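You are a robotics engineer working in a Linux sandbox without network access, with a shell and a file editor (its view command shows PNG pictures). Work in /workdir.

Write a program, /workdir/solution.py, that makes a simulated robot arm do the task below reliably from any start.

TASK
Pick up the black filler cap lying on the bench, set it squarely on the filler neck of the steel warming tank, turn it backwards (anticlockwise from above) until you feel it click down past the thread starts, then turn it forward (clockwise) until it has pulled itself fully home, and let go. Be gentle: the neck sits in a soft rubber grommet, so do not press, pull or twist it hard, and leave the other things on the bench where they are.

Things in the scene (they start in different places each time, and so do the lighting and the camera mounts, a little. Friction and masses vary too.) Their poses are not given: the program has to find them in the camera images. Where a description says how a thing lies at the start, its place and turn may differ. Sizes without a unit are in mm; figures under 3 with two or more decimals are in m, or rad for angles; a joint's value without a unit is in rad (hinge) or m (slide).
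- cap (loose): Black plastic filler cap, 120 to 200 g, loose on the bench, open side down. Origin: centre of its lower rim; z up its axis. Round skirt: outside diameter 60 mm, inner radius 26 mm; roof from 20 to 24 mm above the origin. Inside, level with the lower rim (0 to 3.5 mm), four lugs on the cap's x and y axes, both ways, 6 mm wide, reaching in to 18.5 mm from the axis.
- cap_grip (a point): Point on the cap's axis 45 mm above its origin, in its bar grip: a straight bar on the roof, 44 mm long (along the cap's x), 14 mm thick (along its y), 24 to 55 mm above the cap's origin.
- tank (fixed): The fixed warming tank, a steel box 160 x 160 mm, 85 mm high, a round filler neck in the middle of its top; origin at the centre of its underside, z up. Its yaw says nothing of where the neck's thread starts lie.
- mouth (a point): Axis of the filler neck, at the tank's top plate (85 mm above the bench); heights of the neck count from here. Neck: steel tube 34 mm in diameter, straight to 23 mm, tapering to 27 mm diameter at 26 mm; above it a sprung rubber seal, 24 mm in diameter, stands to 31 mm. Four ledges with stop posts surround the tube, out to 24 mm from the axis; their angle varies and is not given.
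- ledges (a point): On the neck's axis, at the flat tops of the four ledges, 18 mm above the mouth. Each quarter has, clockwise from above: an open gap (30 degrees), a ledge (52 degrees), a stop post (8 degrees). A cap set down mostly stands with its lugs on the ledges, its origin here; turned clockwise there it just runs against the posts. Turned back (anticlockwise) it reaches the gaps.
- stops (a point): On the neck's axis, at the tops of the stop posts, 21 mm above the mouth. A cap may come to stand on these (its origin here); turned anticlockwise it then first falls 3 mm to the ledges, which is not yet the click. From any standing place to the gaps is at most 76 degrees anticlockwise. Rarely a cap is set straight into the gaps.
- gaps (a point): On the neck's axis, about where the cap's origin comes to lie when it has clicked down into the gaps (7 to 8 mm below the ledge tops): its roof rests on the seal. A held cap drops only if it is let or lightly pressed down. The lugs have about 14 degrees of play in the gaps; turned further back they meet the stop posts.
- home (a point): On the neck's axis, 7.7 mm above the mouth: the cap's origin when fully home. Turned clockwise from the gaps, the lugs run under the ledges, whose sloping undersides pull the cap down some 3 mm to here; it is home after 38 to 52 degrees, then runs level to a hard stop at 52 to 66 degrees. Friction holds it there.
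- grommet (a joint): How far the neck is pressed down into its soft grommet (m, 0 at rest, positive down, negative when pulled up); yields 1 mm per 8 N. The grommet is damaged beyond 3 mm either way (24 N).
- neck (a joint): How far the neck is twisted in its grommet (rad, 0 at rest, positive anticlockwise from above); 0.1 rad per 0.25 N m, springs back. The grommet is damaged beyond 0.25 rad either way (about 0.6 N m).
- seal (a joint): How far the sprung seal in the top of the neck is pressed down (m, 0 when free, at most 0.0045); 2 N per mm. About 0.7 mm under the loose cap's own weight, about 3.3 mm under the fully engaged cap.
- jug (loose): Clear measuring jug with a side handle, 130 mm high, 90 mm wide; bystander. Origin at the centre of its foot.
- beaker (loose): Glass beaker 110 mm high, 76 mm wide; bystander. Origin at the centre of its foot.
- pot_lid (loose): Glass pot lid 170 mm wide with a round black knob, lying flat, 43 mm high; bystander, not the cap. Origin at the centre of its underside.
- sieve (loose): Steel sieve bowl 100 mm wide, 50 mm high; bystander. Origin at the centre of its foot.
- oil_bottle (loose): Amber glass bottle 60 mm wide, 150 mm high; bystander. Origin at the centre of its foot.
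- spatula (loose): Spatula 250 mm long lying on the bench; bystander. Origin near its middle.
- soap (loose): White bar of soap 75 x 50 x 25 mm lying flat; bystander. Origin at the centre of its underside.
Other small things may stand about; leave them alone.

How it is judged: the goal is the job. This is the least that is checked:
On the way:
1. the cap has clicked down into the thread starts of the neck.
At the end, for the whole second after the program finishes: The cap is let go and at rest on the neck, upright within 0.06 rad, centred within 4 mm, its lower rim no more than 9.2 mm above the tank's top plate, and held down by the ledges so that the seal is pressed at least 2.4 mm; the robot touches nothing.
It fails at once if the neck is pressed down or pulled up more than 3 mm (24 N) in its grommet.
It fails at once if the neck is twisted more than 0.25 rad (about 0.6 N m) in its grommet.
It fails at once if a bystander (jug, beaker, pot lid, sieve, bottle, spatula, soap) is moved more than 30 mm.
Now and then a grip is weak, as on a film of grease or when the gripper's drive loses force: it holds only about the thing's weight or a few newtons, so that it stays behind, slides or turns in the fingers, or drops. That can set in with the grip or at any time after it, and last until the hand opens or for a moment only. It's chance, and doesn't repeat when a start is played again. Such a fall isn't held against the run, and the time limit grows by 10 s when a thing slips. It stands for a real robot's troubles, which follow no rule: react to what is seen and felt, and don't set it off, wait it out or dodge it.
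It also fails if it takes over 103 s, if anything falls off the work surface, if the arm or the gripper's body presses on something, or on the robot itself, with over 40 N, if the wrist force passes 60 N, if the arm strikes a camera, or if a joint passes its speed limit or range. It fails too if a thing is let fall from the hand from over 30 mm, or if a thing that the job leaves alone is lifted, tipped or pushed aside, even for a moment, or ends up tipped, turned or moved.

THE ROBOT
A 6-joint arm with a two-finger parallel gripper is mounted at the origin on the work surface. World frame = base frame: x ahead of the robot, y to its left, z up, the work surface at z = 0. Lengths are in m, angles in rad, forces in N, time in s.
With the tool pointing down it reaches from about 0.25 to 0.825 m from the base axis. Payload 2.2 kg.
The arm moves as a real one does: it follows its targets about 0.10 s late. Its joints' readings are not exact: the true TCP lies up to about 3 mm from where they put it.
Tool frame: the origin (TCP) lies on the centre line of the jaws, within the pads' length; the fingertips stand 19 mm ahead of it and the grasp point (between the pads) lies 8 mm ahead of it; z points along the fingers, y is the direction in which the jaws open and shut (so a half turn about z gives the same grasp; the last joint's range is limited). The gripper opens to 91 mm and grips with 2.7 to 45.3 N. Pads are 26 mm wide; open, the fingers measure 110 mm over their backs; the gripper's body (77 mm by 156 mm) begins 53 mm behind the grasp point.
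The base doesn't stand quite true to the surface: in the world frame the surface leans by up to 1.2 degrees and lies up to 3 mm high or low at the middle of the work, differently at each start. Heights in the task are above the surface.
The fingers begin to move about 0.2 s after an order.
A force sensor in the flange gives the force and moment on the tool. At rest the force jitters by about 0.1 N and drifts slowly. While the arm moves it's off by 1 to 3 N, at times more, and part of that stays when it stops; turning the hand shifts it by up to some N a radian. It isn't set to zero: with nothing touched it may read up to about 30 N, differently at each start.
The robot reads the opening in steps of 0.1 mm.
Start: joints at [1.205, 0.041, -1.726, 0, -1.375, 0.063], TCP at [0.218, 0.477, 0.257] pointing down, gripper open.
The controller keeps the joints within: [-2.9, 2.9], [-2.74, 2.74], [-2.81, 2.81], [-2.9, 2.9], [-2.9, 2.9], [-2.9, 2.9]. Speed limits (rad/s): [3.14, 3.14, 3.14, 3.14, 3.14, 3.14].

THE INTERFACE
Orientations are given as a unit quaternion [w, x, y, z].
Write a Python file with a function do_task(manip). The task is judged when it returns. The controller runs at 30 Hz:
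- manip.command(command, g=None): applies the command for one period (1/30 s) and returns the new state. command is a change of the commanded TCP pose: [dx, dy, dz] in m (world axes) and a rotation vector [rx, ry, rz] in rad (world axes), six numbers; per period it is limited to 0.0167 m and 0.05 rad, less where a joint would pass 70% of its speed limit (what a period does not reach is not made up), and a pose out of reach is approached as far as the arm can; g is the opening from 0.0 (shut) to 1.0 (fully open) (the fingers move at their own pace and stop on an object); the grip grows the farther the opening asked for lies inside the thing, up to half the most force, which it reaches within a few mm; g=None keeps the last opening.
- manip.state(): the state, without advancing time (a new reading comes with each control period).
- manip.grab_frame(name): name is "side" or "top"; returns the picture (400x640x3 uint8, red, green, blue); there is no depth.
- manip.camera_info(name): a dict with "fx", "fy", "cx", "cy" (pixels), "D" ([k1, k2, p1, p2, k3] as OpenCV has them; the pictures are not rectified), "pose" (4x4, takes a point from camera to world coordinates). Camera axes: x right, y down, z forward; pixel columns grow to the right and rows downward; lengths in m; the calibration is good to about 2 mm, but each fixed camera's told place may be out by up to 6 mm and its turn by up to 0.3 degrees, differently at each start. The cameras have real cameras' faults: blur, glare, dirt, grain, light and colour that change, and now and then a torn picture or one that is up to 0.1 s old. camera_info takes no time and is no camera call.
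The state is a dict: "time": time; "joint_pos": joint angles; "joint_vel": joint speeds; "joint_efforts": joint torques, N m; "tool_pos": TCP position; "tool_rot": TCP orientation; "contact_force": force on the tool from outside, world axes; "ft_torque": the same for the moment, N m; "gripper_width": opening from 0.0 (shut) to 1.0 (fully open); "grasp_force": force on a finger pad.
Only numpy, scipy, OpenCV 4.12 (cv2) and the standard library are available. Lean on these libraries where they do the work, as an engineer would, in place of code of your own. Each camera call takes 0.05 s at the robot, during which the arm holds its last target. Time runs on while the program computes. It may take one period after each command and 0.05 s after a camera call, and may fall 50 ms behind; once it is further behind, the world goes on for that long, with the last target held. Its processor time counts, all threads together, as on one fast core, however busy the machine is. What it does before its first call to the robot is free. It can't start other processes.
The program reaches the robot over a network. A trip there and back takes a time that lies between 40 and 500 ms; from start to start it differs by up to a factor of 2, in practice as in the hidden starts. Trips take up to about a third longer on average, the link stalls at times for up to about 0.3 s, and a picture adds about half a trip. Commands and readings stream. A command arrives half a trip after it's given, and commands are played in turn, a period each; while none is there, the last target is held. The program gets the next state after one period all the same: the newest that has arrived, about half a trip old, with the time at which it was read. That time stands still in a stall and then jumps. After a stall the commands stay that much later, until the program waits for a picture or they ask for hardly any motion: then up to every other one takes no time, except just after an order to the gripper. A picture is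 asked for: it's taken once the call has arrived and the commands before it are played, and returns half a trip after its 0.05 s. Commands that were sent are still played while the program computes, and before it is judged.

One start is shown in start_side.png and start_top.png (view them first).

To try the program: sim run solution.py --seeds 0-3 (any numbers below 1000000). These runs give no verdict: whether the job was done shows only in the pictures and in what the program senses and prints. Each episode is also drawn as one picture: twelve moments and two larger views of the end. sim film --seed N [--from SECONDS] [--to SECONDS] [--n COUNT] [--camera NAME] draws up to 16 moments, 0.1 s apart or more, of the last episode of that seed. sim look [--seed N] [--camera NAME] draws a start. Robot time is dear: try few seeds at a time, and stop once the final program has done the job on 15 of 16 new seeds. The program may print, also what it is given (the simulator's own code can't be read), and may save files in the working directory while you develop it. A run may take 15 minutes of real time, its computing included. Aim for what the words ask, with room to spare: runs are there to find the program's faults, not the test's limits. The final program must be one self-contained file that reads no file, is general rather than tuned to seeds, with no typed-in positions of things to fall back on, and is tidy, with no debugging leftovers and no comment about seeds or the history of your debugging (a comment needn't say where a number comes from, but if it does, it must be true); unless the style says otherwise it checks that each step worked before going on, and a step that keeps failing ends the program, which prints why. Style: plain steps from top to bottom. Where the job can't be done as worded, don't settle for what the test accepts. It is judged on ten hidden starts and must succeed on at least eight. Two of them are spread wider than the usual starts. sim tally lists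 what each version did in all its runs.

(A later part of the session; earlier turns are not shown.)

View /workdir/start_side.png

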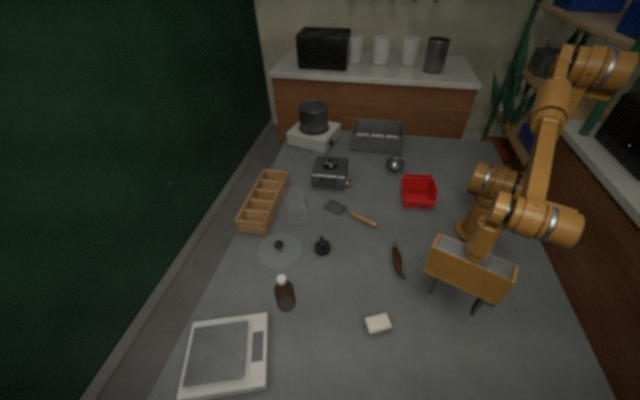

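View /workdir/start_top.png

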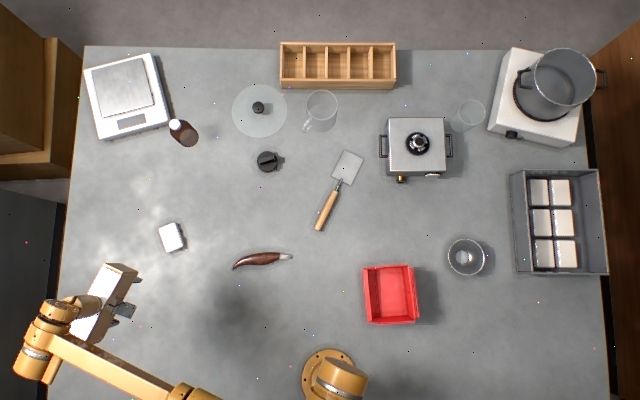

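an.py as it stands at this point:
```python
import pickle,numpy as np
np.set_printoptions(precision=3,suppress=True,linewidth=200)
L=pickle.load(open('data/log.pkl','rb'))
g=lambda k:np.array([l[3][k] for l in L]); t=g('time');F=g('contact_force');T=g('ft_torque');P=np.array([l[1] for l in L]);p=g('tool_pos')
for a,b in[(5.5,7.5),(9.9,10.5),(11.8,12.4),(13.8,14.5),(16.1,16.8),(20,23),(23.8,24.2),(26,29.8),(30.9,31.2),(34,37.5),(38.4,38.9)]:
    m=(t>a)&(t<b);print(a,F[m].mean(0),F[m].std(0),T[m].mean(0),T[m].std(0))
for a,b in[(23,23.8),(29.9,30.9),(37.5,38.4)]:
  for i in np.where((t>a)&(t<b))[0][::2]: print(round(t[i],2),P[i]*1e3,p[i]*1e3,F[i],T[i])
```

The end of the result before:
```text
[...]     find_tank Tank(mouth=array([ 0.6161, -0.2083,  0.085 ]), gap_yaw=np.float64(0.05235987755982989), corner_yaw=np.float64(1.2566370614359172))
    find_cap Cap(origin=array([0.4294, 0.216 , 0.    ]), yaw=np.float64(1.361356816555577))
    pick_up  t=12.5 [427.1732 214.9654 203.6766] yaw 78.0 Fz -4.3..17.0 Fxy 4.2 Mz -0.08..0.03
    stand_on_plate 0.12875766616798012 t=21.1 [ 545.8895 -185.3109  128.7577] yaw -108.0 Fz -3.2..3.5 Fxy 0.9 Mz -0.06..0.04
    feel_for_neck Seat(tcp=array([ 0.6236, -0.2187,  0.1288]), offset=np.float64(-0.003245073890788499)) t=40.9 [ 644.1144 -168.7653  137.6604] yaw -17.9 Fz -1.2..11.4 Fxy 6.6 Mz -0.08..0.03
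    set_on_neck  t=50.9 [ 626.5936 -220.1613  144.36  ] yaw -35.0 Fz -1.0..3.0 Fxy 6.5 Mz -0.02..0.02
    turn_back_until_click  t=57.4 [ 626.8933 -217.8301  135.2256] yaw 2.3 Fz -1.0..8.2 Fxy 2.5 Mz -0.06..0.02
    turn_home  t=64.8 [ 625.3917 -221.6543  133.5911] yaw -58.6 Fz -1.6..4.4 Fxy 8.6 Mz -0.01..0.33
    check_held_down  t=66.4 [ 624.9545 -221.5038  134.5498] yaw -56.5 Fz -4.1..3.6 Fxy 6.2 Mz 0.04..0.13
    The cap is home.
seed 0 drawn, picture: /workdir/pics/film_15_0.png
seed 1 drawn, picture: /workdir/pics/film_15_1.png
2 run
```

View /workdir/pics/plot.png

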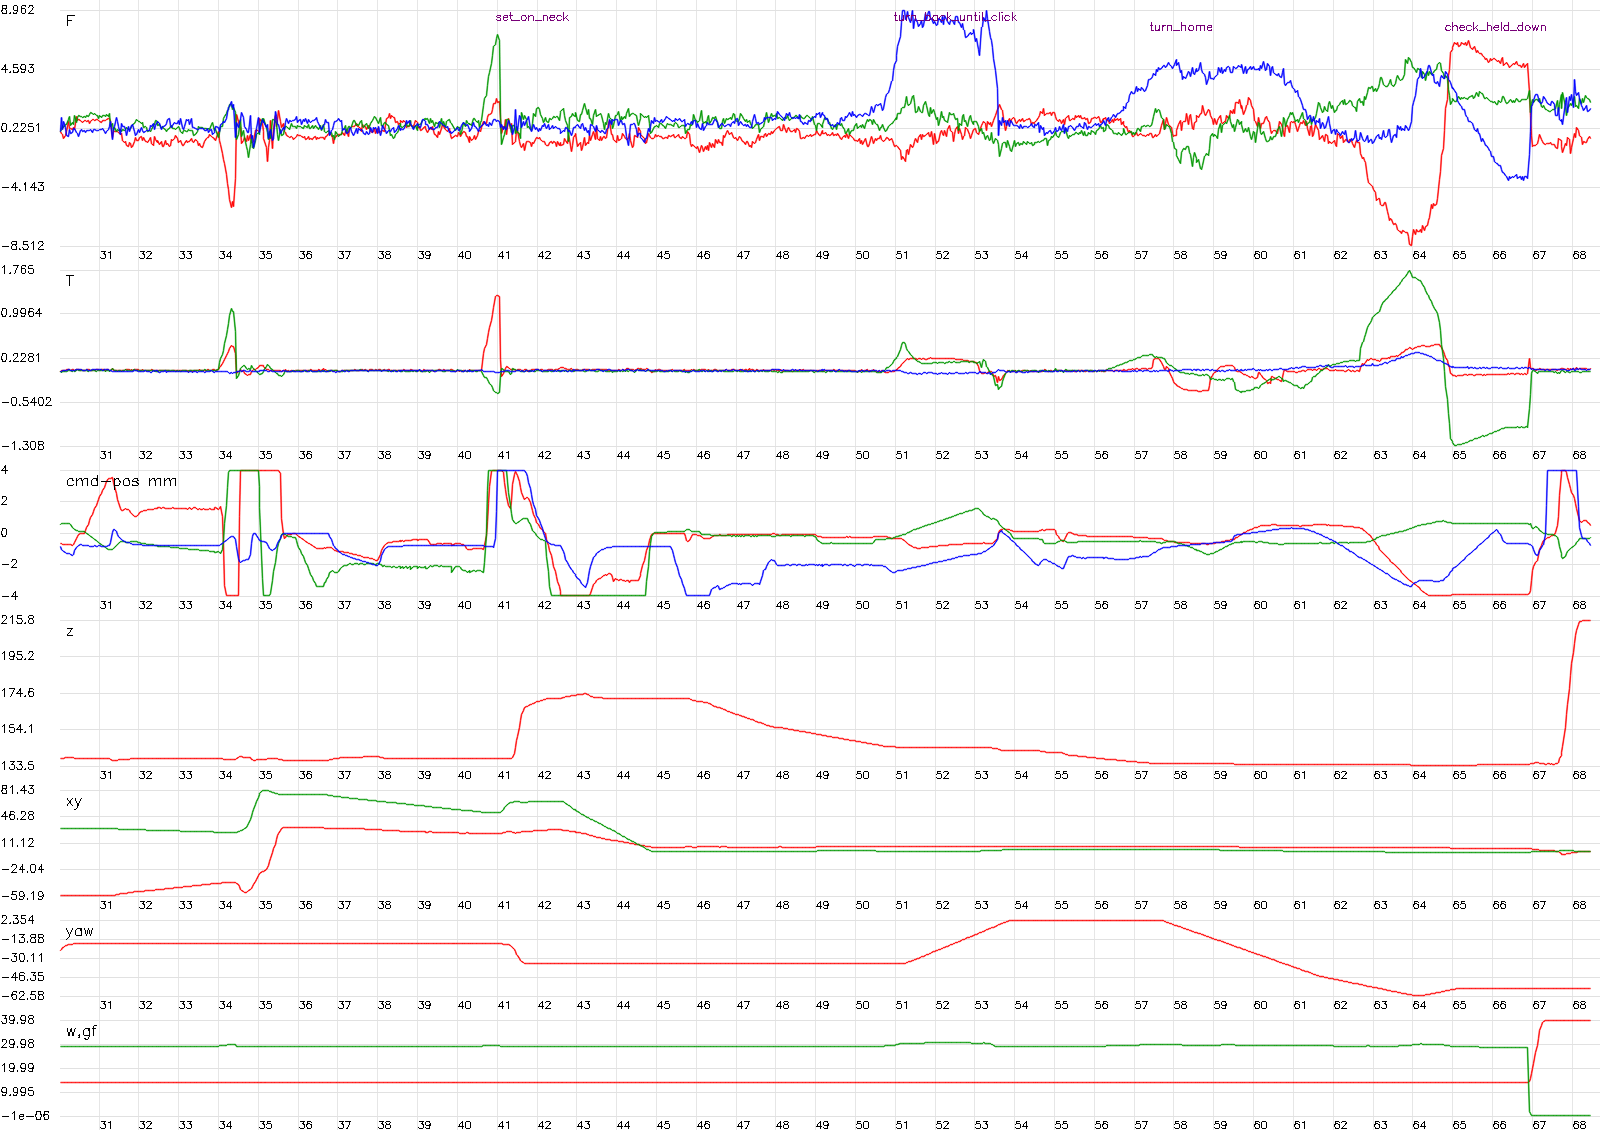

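```bash
cd /workdir; cat > an.py <<'E'
import pickle,numpy as np,sys
from scipy.spatial.transform import Rotation as R
np.set_printoptions(precision=2,suppress=True,linewidth=250,floatmode='fixed')
L=pickle.load(open(f'data/r{sys.argv[1]}.pkl','rb'))['log']
g=lambda k:np.array([l[3][k] for l in L]); t=g('time');P=np.array([l[1] for l in L]);p=g('tool_pos');q=g('joint_pos');e=g('joint_efforts')
Z=R.from_quat(g('tool_rot'),scalar_first=True).as_matrix()[:,:2,2]
I=np.where((t>float(sys.argv[2]))&(t<float(sys.argv[3])))[0][::int(sys.argv[4])]
for i in I: print('%.2f'%t[i],(P[i]-p[I[0]])*1e3,(p[i]-p[I[0]])*1e3,L[i][4],Z[i]*1e3,(q[i]-q[I[0]])[:5]*1e3,e[i][:5])
E
python3 an.py 1 59 67.5 6; echo;  python3 an.py 1 50 54 6; python3 plot.py data/r0.pkl 40 80
```

View /workdir/pics/plot.png

```text
59.02 [-0.64 -1.24 -0.63] [0.00 0.00 0.00] [ 1.12 -0.69  3.15 -0.05 -0.14  0.00] [ 2.66 -0.72] [0.00 0.00 0.00 0.00 0.00] [ -3.52 -11.01   6.43  -1.25  -0.76]
59.23 [-0.68 -1.37 -0.59] [-0.14 -0.39 -0.00] [ 0.97 -0.19  3.76  0.07 -0.15 -0.00] [ 2.65 -0.68] [-0.64  0.00 -0.00  0.05 -0.02] [ -3.88 -10.50   7.14  -1.31  -1.28]
59.42 [-0.73 -1.49 -0.52] [-0.29 -0.78 -0.01] [ 1.70  0.56  3.81  0.09 -0.13  0.01] [ 2.61 -0.66] [-1.28  0.01 -0.01  0.05 -0.04] [ -3.86 -10.09   7.82  -1.39  -1.81]
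59.62 [-0.77 -1.62 -0.45] [-0.55 -1.02 -0.35] [ 2.50  0.46  4.06 -0.02 -0.33  0.01] [ 1.68 -0.42] [-1.72  0.57  0.06  0.01 -0.52] [ -3.76 -11.95   8.49  -1.50  -2.03]
59.83 [-0.75 -1.74 -0.37] [-0.85 -1.18 -0.35] [ 2.15 -0.25  3.82 -0.08 -0.34  0.01] [ 0.90 -0.21] [-2.07  0.57  0.06 -0.00 -1.32] [ -3.56 -12.94   9.22  -1.62  -2.05]
60.02 [-0.74 -1.86 -0.31] [-1.06 -1.29 -0.34] [ 1.60 -0.42  3.94 -0.13 -0.30  0.02] [ 0.32 -0.07] [-2.30  0.56  0.05 -0.03 -1.92] [ -3.35 -13.61  10.28  -1.75  -2.00]
60.21 [-0.76 -1.97 -0.24] [-1.23 -1.41 -0.33] [ 0.80 -0.56  4.00 -0.08 -0.24  0.01] [-0.25 -0.38] [-2.36  0.56  0.05 -0.52 -2.37] [ -3.34 -14.16  11.40  -1.62  -1.90]
60.42 [-0.82 -2.10 -0.15] [-1.32 -1.43 -0.34] [ 0.79 -0.90  3.72 -0.22 -0.14  0.02] [-0.55 -0.34] [-2.40  0.57  0.04 -0.58 -2.65] [ -3.42 -14.85  12.89  -1.62  -1.78]
60.62 [-0.90 -2.22 -0.10] [-1.39 -1.50 -0.34] [ 0.43 -0.21  3.44 -0.16 -0.10  0.02] [-0.82 -0.66] [-2.38  0.58  0.02 -0.98 -2.79] [ -3.66 -15.66  14.24  -1.36  -1.72]
60.81 [-0.98 -2.33 -0.06] [-1.45 -1.64 -0.37] [ 0.37  0.27  2.68  0.00 -0.16  0.02] [-0.83 -0.58] [-2.64  0.61 -0.01 -0.91 -2.77] [ -3.52 -16.76  15.56  -1.29  -1.71]
61.02 [-1.05 -2.43 -0.08] [-1.50 -1.77 -0.39] [ 1.07  0.80  2.43 -0.02 -0.23  0.04] [-0.84 -0.57] [-2.84  0.62 -0.03 -0.90 -2.74] [ -3.54 -18.28  16.94  -1.23  -1.70]
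61.23 [-1.10 -2.53 -0.15] [-1.55 -1.85 -0.44] [ 1.00  0.83  1.38 -0.01 -0.30  0.07] [-0.88 -0.53] [-2.99  0.65 -0.08 -0.87 -2.72] [ -3.63 -19.82  18.14  -1.22  -1.70]
61.42 [-1.14 -2.61 -0.33] [-1.62 -1.93 -0.48] [ 0.42  0.46  0.41  0.01 -0.19  0.06] [-1.01 -0.48] [-3.14  0.68 -0.13 -0.86 -2.78] [ -3.61 -21.28  19.30  -1.23  -1.66]
61.62 [-1.20 -2.67 -0.57] [-1.71 -2.03 -0.53] [ 0.60  1.34 -0.02  0.01 -0.05  0.08] [-1.18 -0.45] [-3.32  0.71 -0.19 -0.88 -2.85] [ -3.55 -22.45  20.36  -1.24  -1.51]
61.82 [-1.25 -2.72 -0.82] [-1.76 -2.08 -0.55] [-0.11  1.35 -0.49  0.03  0.07  0.08] [-1.27 -0.42] [-3.41  0.73 -0.21 -0.87 -2.91] [ -3.56 -23.33  21.15  -1.28  -1.18]
62.02 [-1.31 -2.77 -1.08] [-1.80 -2.13 -0.57] [-0.34  1.25 -0.66  0.01  0.12  0.07] [-1.33 -0.39] [-3.51  0.75 -0.24 -0.87 -2.93] [ -3.52 -24.03  21.68  -1.32  -0.68]
62.23 [-1.38 -2.82 -1.39] [-1.83 -2.20 -0.58] [-0.04  1.83 -0.92 -0.00  0.16  0.08] [-1.35 -0.40] [-3.61  0.74 -0.24 -0.88 -2.94] [ -3.49 -24.43  21.89  -1.37  -0.02]
62.41 [-1.45 -2.87 -1.71] [-1.85 -2.25 -0.56] [-0.32  1.82 -1.58  0.01  0.18  0.07] [-1.35 -0.42] [-3.68  0.73 -0.24 -0.90 -2.96] [ -3.48 -24.44  21.77  -1.42   0.74]
62.61 [-1.53 -2.92 -2.05] [-1.87 -2.29 -0.58] [-0.36  1.48 -1.36 -0.01  0.19  0.07] [-1.37 -0.40] [-3.75  0.74 -0.25 -0.89 -2.97] [ -3.49 -24.12  21.27  -1.51   1.75]
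62.81 [-1.67 -2.96 -2.39] [-1.74 -2.37 -0.63] [-1.83  2.09 -1.46  0.13  0.62  0.09] [-0.82 -0.55] [-3.83  0.76 -0.34 -0.87 -2.29] [ -3.47 -23.44  20.34  -1.58   2.47]
63.02 [-1.98 -2.99 -2.75] [-1.50 -2.57 -0.67] [-3.80  2.75 -1.60  0.20  0.95  0.11] [ 0.22 -0.87] [-4.00  0.76 -0.40 -0.89 -1.13] [ -3.34 -22.63  18.90  -1.68   3.00]
63.22 [-2.38 -3.02 -3.09] [-1.18 -2.84 -0.68] [-5.04  3.59 -1.31  0.19  1.12  0.10] [ 1.57 -1.30] [-4.25  0.77 -0.44 -0.91  0.33] [ -3.18 -22.74  16.29  -1.78   3.27]
63.42 [-2.86 -3.04 -3.41] [-1.16 -2.96 -0.71] [-6.02  3.18 -0.65  0.22  1.31  0.15] [ 1.80 -1.36] [-4.41  0.77 -0.48 -0.90  0.61] [ -3.17 -24.00  14.34  -1.81   3.56]
63.62 [-3.39 -3.05 -3.74] [-1.17 -3.11 -0.72] [-6.74  3.66 -0.76  0.25  1.47  0.21] [ 1.92 -1.42] [-4.63  0.77 -0.50 -0.92  0.77] [ -3.17 -25.72  12.41  -1.83   3.83]
63.83 [-4.00 -3.03 -4.03] [-1.22 -3.21 -0.74] [-7.05  4.38 -0.51  0.34  1.65  0.25] [ 1.91 -1.41] [-4.80  0.78 -0.53 -0.92  0.80] [ -3.27 -27.80  10.24  -1.83   4.15]
64.03 [-4.52 -2.90 -4.29] [-1.32 -3.27 -1.07] [-7.14  4.36  1.24  0.37  1.64  0.30] [ 2.21 -1.50] [-4.92  0.70 -1.34 -0.92  1.83] [ -3.40 -30.35   9.30  -1.84   4.09]
64.22 [-5.01 -2.77 -4.33] [-1.36 -3.29 -1.34] [-6.96  3.88  3.71  0.43  1.57  0.30] [ 2.76 -1.68] [-4.96  0.47 -2.20 -0.93  3.03] [ -3.48 -31.15   8.07  -1.84   4.01]
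64.42 [-5.44 -2.62 -4.29] [-1.39 -3.24 -1.25] [-6.10  3.91  4.11  0.42  1.30  0.25] [ 4.36 -2.10] [-4.93 -0.84 -3.81 -0.87  4.99] [ -3.52 -31.05   7.89  -1.82   3.59]
64.62 [-5.76 -2.47 -4.25] [-1.40 -3.20 -1.16] [-4.79  4.40  2.88  0.45  1.03  0.18] [ 5.71 -2.46] [-4.90 -1.92 -5.09 -0.83  6.59] [ -3.51 -31.49   7.32  -1.82   3.18]
64.83 [-5.90 -2.37 -4.06] [-1.70 -3.08 -1.22] [ 1.28  3.64  3.45  0.25 -0.14  0.13] [ 9.25 -3.49] [-4.87 -5.12 -9.60 -0.80 11.59] [ -3.66 -29.64   4.44  -1.95   1.14]
65.01 [-5.90 -2.37 -3.46] [-1.98 -2.99 -1.18] [ 6.50  2.01  2.46 -0.08 -1.23  0.06] [10.99 -4.02] [ -4.86  -7.09 -12.20  -0.81  14.04] [ -3.65 -29.00   2.43  -2.02  -0.34]
65.22 [-5.90 -2.37 -2.86] [-1.99 -2.98 -1.03] [ 6.87  2.05  1.12 -0.08 -1.27  0.05] [11.33 -4.10] [ -4.86  -7.49 -12.44  -0.79  14.23] [ -3.66 -30.09   2.84  -2.01  -0.71]
65.41 [-5.90 -2.37 -2.26] [-2.00 -2.99 -0.91] [ 6.98  2.08  0.14 -0.08 -1.23  0.06] [11.47 -4.14] [ -4.87  -7.70 -12.49  -0.79  14.21] [ -3.66 -30.71   3.37  -2.02  -1.10]
65.62 [-5.90 -2.37 -1.66] [-2.00 -2.99 -0.77] [ 6.30  2.41 -0.67 -0.08 -1.18  0.04] [11.63 -4.18] [ -4.88  -7.95 -12.54  -0.78  14.17] [ -3.67 -31.43   4.00  -2.02  -1.54]
65.83 [-5.90 -2.37 -1.06] [-2.00 -2.99 -0.63] [ 5.77  2.07 -1.68 -0.09 -1.13  0.05] [11.80 -4.23] [ -4.87  -8.19 -12.58  -0.78  14.15] [ -3.67 -32.11   4.58  -2.01  -1.96]
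66.03 [-5.90 -2.37 -0.46] [-2.00 -2.98 -0.50] [ 5.71  1.81 -2.61 -0.07 -1.07  0.05] [11.97 -4.26] [ -4.87  -8.43 -12.63  -0.76  14.13] [ -3.67 -32.77   5.17  -2.02  -2.38]
66.22 [-5.90 -2.37 -0.61] [-2.00 -2.98 -0.37] [ 5.59  1.80 -3.42 -0.08 -1.01  0.05] [12.12 -4.31] [ -4.88  -8.67 -12.68  -0.76  14.10] [ -3.66 -33.45   5.75  -2.02  -2.80]
66.42 [-5.90 -2.37 -0.96] [-2.00 -2.98 -0.28] [ 5.18  1.85 -4.22 -0.06 -0.98  0.04] [12.23 -4.33] [ -4.87  -8.83 -12.71  -0.75  14.09] [ -3.67 -33.57   5.95  -2.01  -3.03]
66.62 [-5.90 -2.37 -0.96] [-2.00 -2.98 -0.27] [ 5.44  2.00 -4.10 -0.06 -0.97  0.05] [12.23 -4.34] [ -4.87  -8.83 -12.71  -0.76  14.09] [ -3.67 -32.28   5.40  -2.02  -2.66]
66.82 [-5.90 -2.37 -0.96] [-2.01 -2.98 -0.28] [ 5.25  1.99 -4.25 -0.06 -0.98  0.05] [12.22 -4.33] [ -4.87  -8.82 -12.71  -0.76  14.08] [ -3.68 -32.34   5.40  -2.03  -2.63]
67.02 [-5.90 -2.37 -0.96] [-3.50 -2.65 -0.08] [-0.32  1.83  1.16  0.03 -0.01  0.03] [ 7.23 -2.97] [ -4.99  -9.17 -12.75  -0.89   8.60] [ -3.67 -31.41   4.81  -2.02  -1.22]
67.22 [-5.90 -2.37 -0.96] [-5.13 -2.44 -0.04] [-0.03  1.73  1.33  0.02  0.00  0.03] [ 2.92 -2.67] [ -4.98 -10.26 -14.23  -1.91   4.78] [ -3.68 -30.83   6.01  -1.66  -1.41]
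67.42 [-5.90 -2.37  8.53] [-5.64 -2.28 -0.22] [-0.50  1.15  1.30  0.02 -0.00  0.01] [ 1.34 -2.19] [ -4.97 -10.27 -14.62  -1.90   3.51] [ -3.68 -30.83   5.79  -1.66  -1.43]

50.02 [-0.26 -0.64 -2.01] [0.00 0.00 0.00] [-0.31  0.08  0.36 -0.01  0.00 -0.01] [ 1.40 -0.56] [0.00 0.00 0.00 0.00 0.00] [  2.22 -14.41   6.60  -1.84   1.47]
50.23 [-0.26 -0.64 -2.81] [ 0.00  0.01 -0.80] [-0.41 -0.02  0.45 -0.01 -0.01 -0.00] [ 1.39 -0.56] [ 0.01  0.69 -0.71  0.00  1.39] [  1.90 -14.42   6.61  -1.98   1.47]
50.42 [-0.26 -0.64 -3.61] [ 0.00  0.01 -1.57] [-0.10  0.28  0.96 -0.01 -0.00  0.00] [ 1.40 -0.55] [ 0.00  1.34 -1.40  0.01  2.73] [  1.60 -14.43   6.59  -2.09   1.46]
50.62 [-0.26 -0.64 -4.41] [-0.06 -0.25 -2.36] [-0.03 -0.21  1.28 -0.02 -0.02 -0.00] [ 1.13 -1.43] [-0.00  2.05 -2.13 -0.97  4.17] [  1.28 -14.43   6.58  -1.62   1.46]
50.83 [-0.26 -0.64 -5.21] [ 0.01 -0.27 -2.91] [-0.08 -0.16  2.07 -0.04  0.07  0.00] [ 1.33 -1.52] [ 0.01  2.56 -2.58 -0.99  5.34] [  0.96 -13.68   6.10  -1.44   1.58]
51.02 [-0.21 -0.57 -5.71] [ 0.12 -0.32 -3.27] [-0.69  0.57  4.35 -0.00  0.22  0.00] [ 1.73 -1.67] [ 0.00  2.87 -2.88 -1.03  6.39] [  0.66 -12.34   5.33  -1.26   1.79]
51.23 [-0.20 -0.44 -5.73] [ 0.27 -0.36 -3.38] [-1.58  1.37  8.22  0.13  0.50 -0.02] [ 2.19 -1.82] [ 0.01  3.00 -2.94 -1.04  7.06] [  0.47 -10.03   4.08  -1.08   2.22]
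51.42 [-0.22 -0.29 -5.58] [ 0.66 -0.43 -3.37] [-0.69  1.95  7.78  0.21  0.28 -0.04] [ 3.53 -2.16] [ 0.05  3.00 -2.91 -0.99  8.41] [ 0.70 -9.97  3.98 -1.06  1.87]
51.62 [-0.18 -0.12 -5.46] [ 0.78 -0.47 -3.36] [ 0.03  1.26  7.12  0.21  0.16 -0.05] [ 3.95 -2.29] [ 0.05  3.00 -2.89 -0.99  8.82] [  0.90 -10.82   3.81  -1.02   1.69]
51.83 [-0.11  0.04 -5.36] [ 0.79 -0.47 -3.36] [ 0.22  1.22  7.82  0.20  0.13 -0.04] [ 3.96 -2.29] [ 0.06  3.00 -2.89 -0.99  8.85] [  1.16 -11.21   3.83  -0.98   1.62]
52.02 [-0.06  0.21 -5.22] [ 0.79 -0.47 -3.35] [-0.14  0.78  7.23  0.21  0.15 -0.05] [ 3.97 -2.29] [ 0.05  3.00 -2.87 -0.99  8.83] [  1.44 -11.38   3.95  -0.96   1.56]
52.22 [-0.01  0.39 -5.11] [ 0.78 -0.47 -3.37] [ 0.16  0.70  7.45  0.21  0.15 -0.05] [ 3.94 -2.28] [ 0.04  3.01 -2.90 -0.99  8.83] [  1.71 -11.69   4.08  -0.93   1.47]
52.42 [ 0.03  0.56 -5.00] [ 0.78 -0.47 -3.36] [ 0.36  0.90  7.46  0.21  0.16 -0.04] [ 3.95 -2.28] [ 0.05  3.01 -2.90 -0.99  8.84] [  2.01 -11.98   4.17  -0.90   1.39]
52.62 [ 0.06  0.74 -4.88] [ 0.77 -0.47 -3.37] [ 0.39 -0.05  7.32  0.19  0.16 -0.04] [ 3.93 -2.27] [ 0.04  3.02 -2.90 -0.97  8.83] [  2.28 -12.31   4.24  -0.87   1.32]
52.82 [ 0.08  0.91 -4.81] [ 0.76 -0.48 -3.39] [ 0.59  0.22  6.24  0.18  0.17 -0.04] [ 3.90 -2.27] [ 0.03  3.03 -2.92 -0.99  8.83] [  2.55 -12.69   4.26  -0.83   1.23]
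53.02 [ 0.10  1.07 -4.77] [ 0.75 -0.47 -3.42] [ 0.54  0.34  6.35  0.15  0.15 -0.04] [ 3.86 -2.26] [ 0.03  3.05 -2.95 -0.99  8.84] [  3.70 -13.03   3.54  -0.55   0.87]
53.23 [ 0.11  1.23 -4.77] [ 0.74  0.05 -3.59] [ 1.08 -0.48  7.35 -0.06  0.18 -0.02] [ 3.49 -2.23] [ 0.82  3.00 -3.37 -1.07  8.85] [  3.69 -13.49   3.18  -0.15   0.37]
53.42 [ 0.11  1.39 -4.66] [ 0.77  0.50 -3.78] [ 0.88 -0.74  6.09 -0.01 -0.04 -0.05] [ 3.27 -2.11] [ 1.46  3.05 -3.69 -1.02  8.96] [  3.53 -13.74   3.43  -0.06   0.32]
53.62 [ 0.12  1.52 -4.81] [-0.02  1.00 -4.86] [ 2.25 -1.80 -0.51 -0.14 -0.30  0.02] [ 1.32 -1.51] [ 1.84  3.18 -5.73 -1.00  9.10] [  3.65 -15.03   6.23   0.46  -0.34]
53.83 [ 0.14  1.52 -5.30] [-0.09  1.42 -5.05] [ 0.90 -1.33 -0.13 -0.02 -0.01 -0.02] [ 0.79 -1.32] [ 2.41  3.22 -6.06 -0.96  8.91] [  3.56 -16.44   6.99   0.99  -0.98]
```

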